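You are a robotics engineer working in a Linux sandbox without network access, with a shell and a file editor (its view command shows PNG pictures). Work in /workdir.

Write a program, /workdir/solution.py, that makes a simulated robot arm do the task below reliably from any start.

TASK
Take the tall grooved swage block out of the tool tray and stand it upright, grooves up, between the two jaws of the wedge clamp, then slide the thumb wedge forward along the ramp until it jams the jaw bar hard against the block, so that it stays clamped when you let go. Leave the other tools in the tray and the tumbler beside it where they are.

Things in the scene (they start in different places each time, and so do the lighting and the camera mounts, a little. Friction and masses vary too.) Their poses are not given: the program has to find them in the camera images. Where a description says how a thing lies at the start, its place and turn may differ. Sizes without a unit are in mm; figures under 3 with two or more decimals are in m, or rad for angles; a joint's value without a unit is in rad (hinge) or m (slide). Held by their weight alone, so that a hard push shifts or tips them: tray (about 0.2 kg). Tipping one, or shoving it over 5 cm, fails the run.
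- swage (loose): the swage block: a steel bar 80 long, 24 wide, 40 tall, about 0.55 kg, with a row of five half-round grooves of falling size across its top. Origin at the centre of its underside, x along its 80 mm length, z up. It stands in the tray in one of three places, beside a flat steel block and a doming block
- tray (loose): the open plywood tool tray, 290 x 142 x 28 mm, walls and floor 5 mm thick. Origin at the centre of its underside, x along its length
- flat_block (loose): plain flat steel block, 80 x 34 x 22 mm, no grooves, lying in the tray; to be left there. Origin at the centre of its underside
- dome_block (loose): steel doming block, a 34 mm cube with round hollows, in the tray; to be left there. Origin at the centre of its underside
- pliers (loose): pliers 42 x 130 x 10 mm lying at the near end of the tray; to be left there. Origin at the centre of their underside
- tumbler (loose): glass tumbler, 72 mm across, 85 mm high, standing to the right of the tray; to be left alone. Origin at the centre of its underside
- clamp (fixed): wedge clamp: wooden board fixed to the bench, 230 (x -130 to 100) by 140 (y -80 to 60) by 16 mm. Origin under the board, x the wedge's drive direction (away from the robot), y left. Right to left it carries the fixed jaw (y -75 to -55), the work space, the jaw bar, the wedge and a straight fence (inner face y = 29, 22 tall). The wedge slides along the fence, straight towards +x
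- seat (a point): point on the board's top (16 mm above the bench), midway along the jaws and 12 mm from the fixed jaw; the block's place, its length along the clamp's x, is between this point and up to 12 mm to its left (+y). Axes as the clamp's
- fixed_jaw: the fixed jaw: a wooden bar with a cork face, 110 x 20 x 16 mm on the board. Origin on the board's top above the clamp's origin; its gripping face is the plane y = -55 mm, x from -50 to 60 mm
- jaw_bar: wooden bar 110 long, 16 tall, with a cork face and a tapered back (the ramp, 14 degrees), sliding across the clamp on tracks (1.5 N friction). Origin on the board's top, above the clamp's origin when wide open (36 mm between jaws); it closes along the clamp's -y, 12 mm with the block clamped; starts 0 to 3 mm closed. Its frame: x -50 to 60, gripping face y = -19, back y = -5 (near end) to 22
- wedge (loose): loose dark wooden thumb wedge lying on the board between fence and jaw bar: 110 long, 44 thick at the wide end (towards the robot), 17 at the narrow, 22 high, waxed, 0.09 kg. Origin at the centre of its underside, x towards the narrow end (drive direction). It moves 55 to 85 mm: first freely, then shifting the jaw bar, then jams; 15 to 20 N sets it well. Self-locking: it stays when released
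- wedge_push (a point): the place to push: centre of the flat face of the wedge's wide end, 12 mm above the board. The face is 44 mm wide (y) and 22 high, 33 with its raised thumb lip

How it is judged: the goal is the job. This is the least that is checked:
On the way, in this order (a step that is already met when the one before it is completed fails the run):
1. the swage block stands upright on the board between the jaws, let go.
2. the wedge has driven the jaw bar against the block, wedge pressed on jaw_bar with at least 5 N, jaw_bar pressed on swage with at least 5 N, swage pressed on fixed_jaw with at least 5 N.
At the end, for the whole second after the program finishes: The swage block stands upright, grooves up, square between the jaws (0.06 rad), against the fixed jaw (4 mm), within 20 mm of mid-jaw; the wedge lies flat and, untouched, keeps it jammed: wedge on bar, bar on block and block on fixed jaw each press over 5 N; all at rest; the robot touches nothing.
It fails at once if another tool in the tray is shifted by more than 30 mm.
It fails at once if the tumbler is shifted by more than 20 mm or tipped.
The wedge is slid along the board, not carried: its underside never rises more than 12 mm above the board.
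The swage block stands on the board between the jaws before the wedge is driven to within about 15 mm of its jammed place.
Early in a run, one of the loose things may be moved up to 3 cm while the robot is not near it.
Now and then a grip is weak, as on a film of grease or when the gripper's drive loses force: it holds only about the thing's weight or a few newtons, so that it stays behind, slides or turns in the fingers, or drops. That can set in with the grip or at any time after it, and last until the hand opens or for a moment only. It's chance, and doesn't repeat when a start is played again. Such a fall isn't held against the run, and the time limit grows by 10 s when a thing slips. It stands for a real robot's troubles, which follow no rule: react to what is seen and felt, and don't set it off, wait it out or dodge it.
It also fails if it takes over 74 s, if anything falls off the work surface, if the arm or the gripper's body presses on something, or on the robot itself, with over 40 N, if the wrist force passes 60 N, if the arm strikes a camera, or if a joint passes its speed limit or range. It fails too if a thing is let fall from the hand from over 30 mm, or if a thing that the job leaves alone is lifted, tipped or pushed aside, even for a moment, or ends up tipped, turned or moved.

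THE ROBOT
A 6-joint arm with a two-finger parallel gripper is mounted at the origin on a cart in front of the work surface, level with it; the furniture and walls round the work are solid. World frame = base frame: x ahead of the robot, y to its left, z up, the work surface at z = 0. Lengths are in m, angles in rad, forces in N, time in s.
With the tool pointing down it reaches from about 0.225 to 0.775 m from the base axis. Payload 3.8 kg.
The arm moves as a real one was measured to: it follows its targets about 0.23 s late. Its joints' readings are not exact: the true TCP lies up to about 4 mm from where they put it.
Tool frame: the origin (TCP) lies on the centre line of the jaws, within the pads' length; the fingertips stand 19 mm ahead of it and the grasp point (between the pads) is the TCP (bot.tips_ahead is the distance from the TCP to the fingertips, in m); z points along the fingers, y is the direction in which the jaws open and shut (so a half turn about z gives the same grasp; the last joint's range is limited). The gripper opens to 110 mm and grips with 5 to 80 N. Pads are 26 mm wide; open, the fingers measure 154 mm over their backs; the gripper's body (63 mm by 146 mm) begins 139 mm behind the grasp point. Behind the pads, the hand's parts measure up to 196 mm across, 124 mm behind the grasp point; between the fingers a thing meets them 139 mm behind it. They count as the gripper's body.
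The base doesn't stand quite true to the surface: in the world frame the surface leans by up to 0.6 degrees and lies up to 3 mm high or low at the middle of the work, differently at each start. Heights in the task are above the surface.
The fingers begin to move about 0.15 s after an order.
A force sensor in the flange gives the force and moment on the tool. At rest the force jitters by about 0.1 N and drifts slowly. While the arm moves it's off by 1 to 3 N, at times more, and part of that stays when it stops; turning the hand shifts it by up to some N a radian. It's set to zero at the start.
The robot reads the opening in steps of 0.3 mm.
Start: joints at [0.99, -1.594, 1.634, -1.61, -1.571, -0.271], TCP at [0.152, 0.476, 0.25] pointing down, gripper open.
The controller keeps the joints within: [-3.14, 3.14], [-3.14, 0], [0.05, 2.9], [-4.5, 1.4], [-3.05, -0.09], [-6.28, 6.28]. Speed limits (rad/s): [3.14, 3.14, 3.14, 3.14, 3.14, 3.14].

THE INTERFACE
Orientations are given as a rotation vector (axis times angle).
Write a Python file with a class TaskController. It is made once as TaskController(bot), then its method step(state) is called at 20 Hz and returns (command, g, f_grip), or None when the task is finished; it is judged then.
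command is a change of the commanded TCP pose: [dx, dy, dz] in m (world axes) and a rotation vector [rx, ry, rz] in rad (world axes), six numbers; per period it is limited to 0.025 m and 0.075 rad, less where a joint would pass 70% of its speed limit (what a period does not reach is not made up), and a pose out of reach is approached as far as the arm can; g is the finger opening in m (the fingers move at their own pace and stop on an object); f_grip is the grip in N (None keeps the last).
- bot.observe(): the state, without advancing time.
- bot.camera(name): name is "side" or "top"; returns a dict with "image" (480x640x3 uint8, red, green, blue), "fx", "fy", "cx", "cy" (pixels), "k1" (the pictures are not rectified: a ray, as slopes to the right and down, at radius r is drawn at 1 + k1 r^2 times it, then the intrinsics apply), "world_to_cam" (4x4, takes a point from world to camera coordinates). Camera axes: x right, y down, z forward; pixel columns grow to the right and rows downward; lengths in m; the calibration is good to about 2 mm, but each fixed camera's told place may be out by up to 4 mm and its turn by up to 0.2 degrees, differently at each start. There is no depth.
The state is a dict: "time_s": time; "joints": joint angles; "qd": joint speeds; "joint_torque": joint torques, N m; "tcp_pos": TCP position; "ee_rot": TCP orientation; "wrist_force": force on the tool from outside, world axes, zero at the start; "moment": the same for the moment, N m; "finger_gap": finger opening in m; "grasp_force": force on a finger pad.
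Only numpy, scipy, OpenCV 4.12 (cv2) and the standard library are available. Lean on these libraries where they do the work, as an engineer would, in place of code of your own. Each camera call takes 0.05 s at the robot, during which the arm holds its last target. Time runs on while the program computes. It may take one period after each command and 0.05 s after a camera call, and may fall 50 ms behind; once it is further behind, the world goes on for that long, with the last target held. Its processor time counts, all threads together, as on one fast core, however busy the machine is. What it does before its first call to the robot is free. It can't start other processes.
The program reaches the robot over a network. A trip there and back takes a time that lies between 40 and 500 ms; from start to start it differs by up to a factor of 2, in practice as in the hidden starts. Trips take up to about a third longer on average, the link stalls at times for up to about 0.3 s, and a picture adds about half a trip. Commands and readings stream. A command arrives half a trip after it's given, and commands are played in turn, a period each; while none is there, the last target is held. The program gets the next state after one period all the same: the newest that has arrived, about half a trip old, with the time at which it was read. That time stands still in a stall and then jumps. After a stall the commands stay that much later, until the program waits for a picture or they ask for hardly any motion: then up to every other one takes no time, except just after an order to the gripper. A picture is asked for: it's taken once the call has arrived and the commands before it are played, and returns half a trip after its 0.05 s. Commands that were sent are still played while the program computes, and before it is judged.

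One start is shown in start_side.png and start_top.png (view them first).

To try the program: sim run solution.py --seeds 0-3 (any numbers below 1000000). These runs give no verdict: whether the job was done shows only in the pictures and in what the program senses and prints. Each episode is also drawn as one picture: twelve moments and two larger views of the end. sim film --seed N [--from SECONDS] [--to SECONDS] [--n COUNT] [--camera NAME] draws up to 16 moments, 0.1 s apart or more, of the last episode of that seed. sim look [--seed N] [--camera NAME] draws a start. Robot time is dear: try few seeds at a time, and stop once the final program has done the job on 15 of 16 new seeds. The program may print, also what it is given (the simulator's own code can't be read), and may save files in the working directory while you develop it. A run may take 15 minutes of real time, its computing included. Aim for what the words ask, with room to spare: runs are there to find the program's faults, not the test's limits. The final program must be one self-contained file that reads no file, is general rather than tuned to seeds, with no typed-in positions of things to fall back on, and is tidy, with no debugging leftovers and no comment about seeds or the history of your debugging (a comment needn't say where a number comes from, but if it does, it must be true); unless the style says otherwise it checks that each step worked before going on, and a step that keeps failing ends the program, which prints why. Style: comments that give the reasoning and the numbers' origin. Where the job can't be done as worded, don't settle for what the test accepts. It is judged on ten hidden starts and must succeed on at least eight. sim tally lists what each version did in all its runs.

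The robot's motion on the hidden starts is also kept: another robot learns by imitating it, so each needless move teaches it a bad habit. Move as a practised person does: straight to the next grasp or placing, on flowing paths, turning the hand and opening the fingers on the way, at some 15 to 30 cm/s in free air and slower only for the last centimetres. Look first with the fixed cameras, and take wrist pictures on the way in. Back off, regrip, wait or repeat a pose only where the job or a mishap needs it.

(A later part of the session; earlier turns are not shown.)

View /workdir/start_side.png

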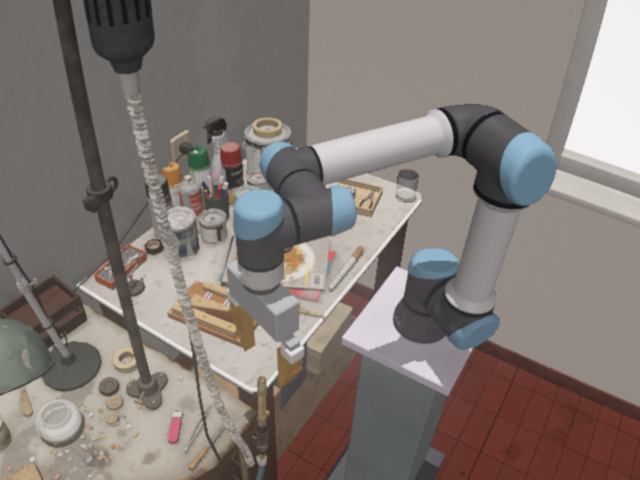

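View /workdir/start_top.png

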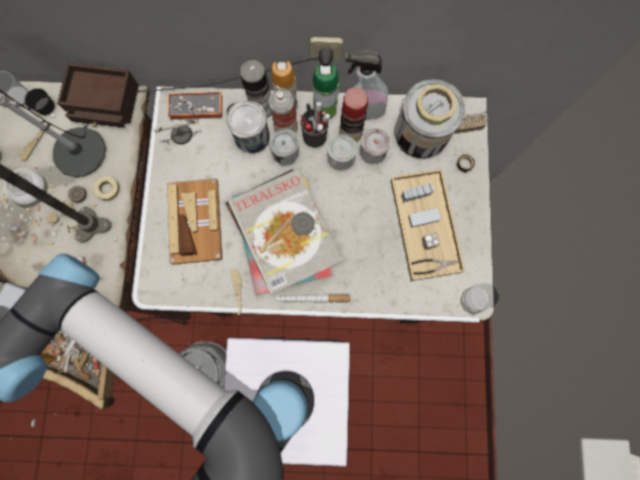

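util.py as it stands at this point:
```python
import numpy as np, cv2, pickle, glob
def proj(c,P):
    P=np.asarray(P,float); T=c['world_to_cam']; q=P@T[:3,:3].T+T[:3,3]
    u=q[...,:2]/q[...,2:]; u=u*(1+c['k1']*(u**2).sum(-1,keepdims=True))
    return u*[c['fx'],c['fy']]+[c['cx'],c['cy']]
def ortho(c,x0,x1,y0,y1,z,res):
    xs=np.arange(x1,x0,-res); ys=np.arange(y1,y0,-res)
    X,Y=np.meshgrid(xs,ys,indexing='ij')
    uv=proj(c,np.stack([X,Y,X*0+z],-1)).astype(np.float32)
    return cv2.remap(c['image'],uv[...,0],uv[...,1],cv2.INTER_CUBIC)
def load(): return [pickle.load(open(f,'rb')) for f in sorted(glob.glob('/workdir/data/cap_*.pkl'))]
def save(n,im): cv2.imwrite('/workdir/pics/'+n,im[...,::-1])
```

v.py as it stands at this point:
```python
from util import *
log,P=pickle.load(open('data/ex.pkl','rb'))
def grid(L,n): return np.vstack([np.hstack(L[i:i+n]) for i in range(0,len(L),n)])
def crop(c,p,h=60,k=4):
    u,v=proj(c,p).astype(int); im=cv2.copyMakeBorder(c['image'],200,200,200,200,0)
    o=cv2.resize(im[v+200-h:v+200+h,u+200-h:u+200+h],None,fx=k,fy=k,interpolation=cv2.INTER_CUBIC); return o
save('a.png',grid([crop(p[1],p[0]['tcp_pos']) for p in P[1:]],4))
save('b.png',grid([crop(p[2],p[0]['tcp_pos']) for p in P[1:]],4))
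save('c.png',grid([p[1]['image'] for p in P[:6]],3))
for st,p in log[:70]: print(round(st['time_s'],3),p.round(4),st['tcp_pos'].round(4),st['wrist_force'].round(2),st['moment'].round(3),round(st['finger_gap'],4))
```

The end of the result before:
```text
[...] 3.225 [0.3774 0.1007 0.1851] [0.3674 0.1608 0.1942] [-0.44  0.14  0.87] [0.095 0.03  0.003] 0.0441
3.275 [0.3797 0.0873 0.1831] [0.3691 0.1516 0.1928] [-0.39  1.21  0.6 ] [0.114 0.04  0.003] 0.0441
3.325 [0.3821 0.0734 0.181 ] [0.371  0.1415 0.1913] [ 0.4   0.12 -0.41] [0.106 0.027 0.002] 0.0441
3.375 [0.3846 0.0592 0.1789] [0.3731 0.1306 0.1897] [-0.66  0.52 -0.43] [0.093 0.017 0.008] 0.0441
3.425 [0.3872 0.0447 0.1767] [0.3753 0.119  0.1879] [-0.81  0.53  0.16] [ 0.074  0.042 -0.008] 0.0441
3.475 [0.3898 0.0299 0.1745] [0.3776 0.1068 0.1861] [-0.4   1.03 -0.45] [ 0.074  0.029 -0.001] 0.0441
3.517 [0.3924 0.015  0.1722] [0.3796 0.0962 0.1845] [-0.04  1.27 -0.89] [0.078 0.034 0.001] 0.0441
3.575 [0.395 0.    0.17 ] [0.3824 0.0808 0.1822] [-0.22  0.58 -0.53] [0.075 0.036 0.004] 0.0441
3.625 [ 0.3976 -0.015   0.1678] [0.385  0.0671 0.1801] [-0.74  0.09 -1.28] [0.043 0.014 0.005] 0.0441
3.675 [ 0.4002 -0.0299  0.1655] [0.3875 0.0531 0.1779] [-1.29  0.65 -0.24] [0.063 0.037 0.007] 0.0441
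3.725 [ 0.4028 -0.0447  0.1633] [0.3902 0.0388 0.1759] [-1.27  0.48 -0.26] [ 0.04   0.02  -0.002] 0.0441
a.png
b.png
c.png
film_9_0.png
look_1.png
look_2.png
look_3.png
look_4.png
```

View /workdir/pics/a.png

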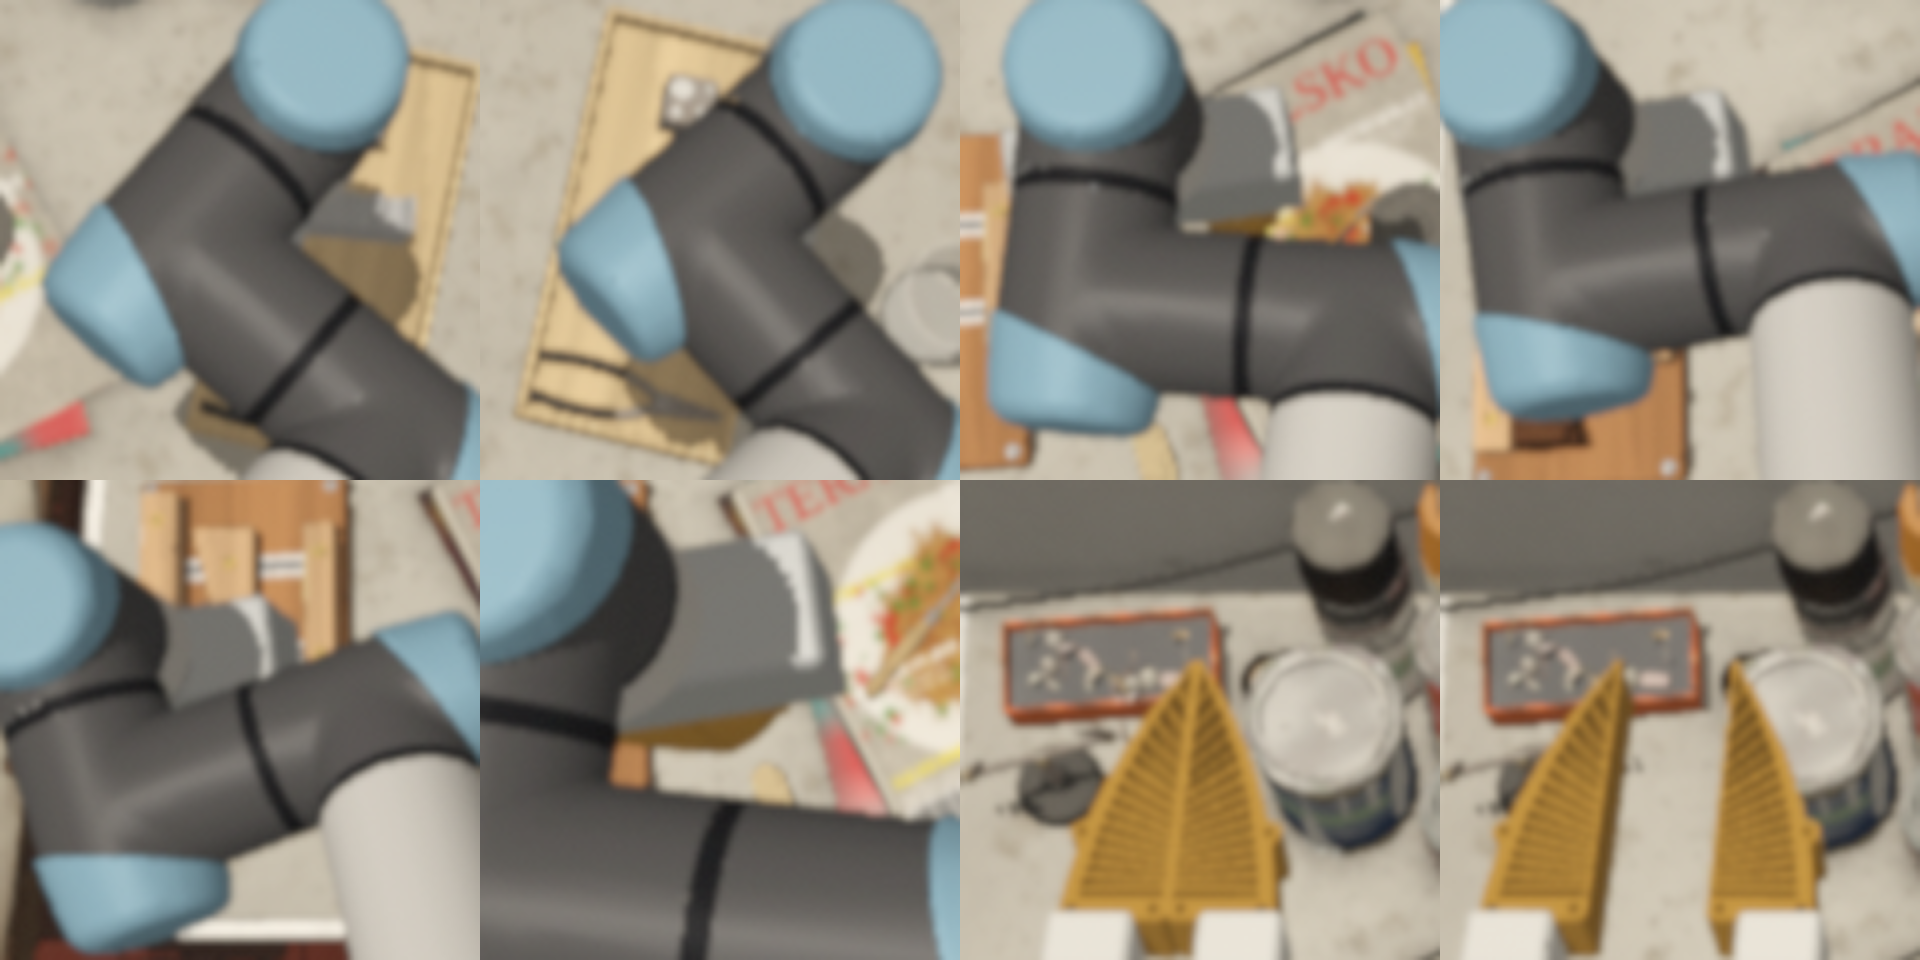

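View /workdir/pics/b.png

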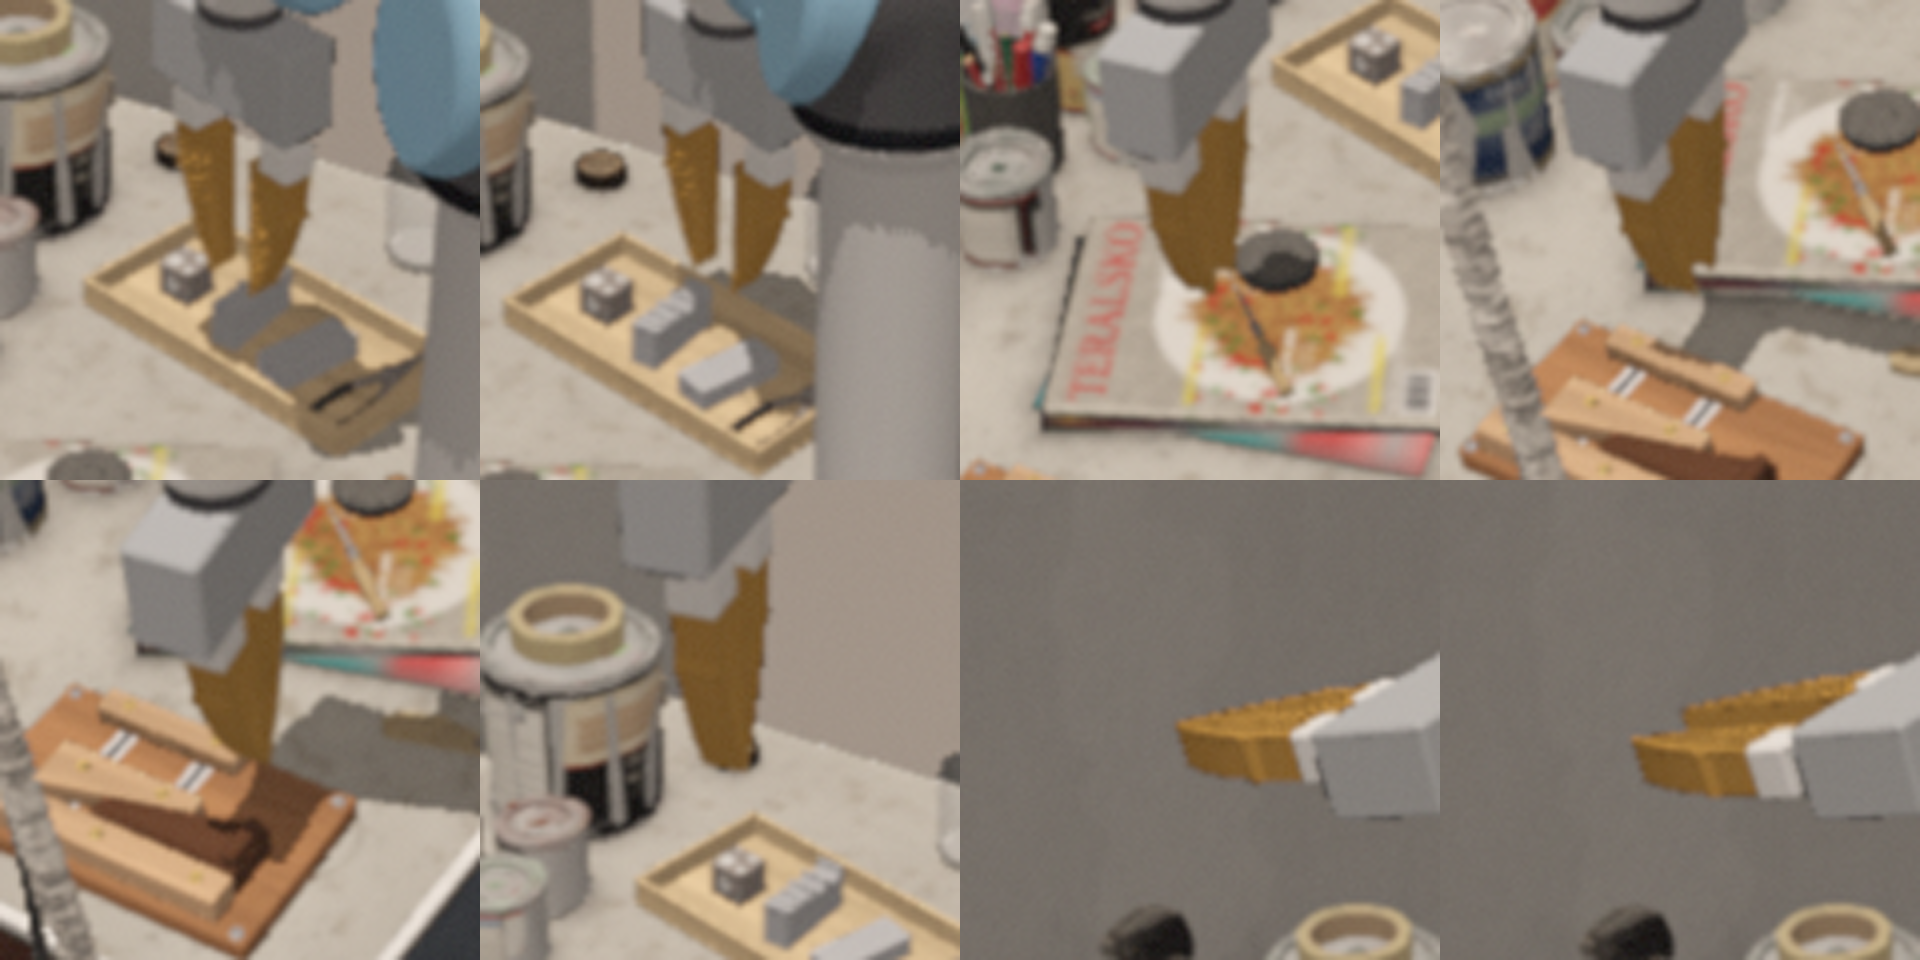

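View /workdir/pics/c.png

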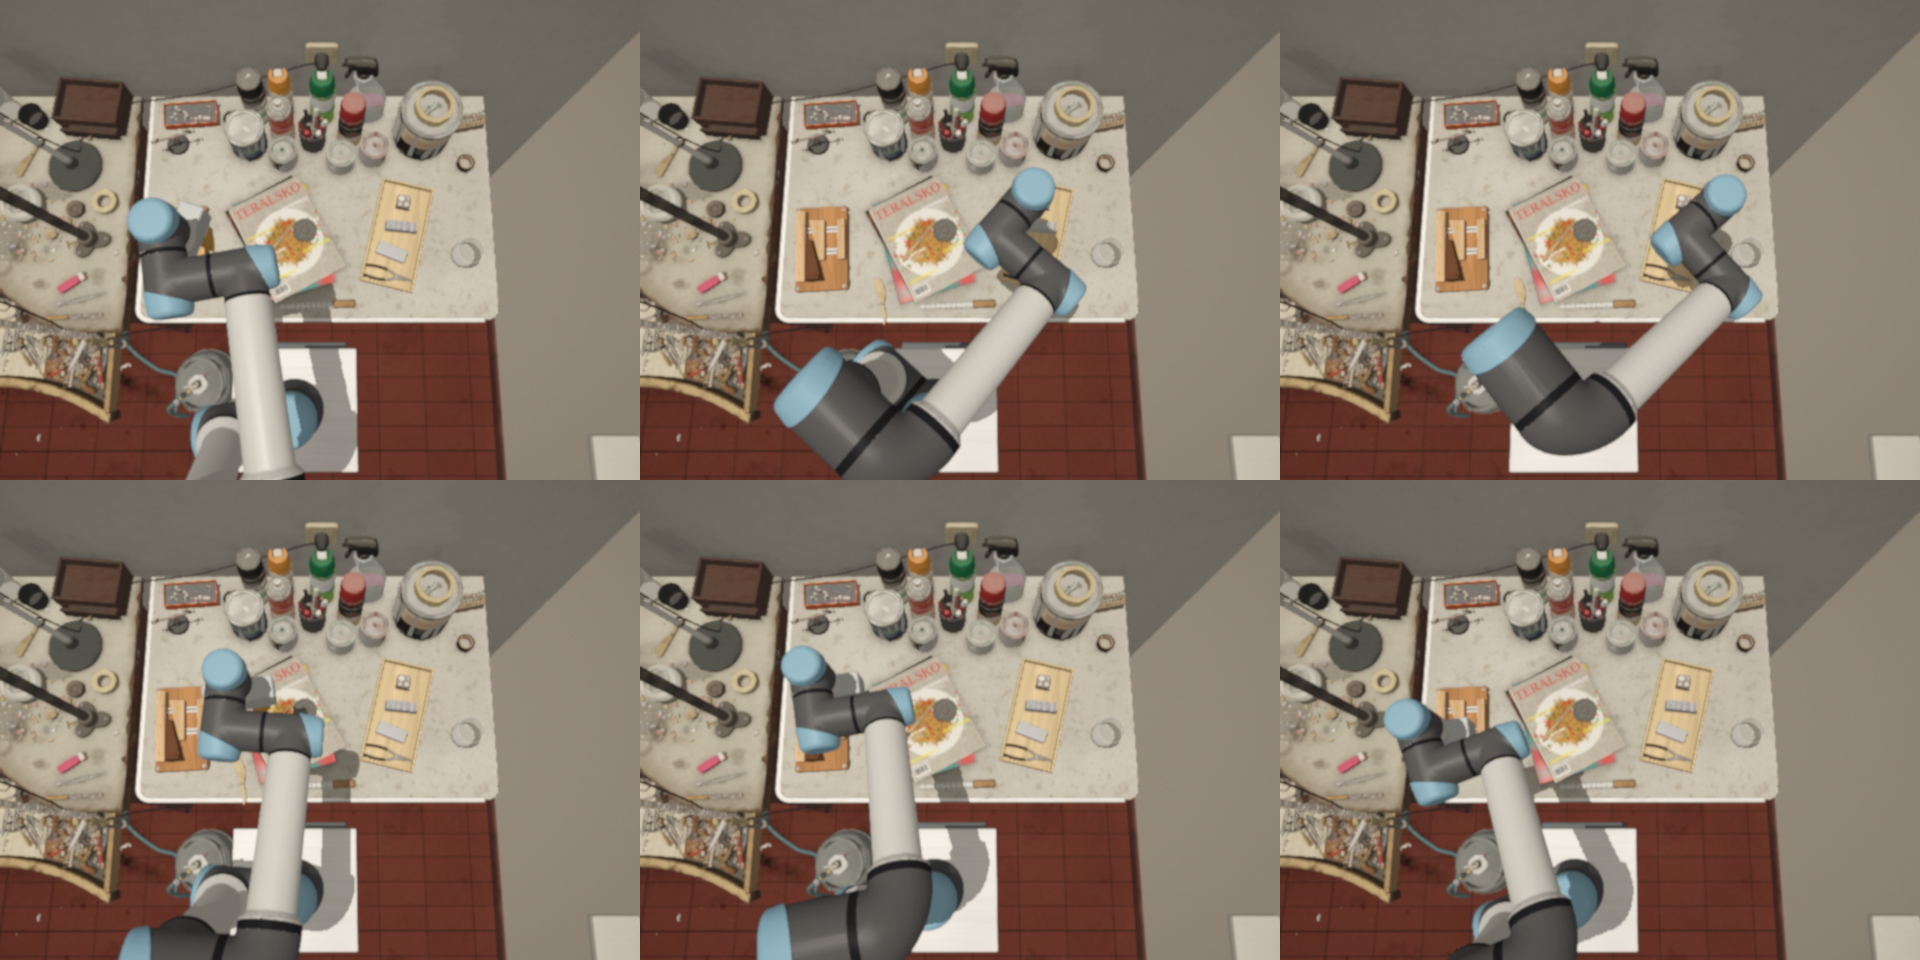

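View /workdir/pics/film_9_0.png

```bash
cd /workdir; cat > v.py <<'E'
from util import *
log,P=pickle.load(open('data/ex.pkl','rb'))
def crop(c,p,h=60,k=4):
    u,v=proj(c,p).astype(int); im=cv2.copyMakeBorder(c['image'],200,200,200,200,0)
    o=cv2.resize(im[v+200-h:v+200+h,u+200-h:u+200+h],None,fx=k,fy=k,interpolation=cv2.INTER_CUBIC); return o
a=np.hstack([crop(P[2][1],[.42,.27,0.02],55,8),crop(P[2][2],[.42,.27,0.02],55,8)])
b=np.hstack([crop(P[4][1],[.45,-.29,0.02],55,8),crop(P[4][2],[.45,-.29,0.02],55,8)])
save('a.png',np.vstack([a,b]))
save('b.png',np.hstack([P[2][2]['image'],P[4][2]['image']]))
E
python3 v.py
```

View /workdir/pics/a.png

View /workdir/pics/b.png

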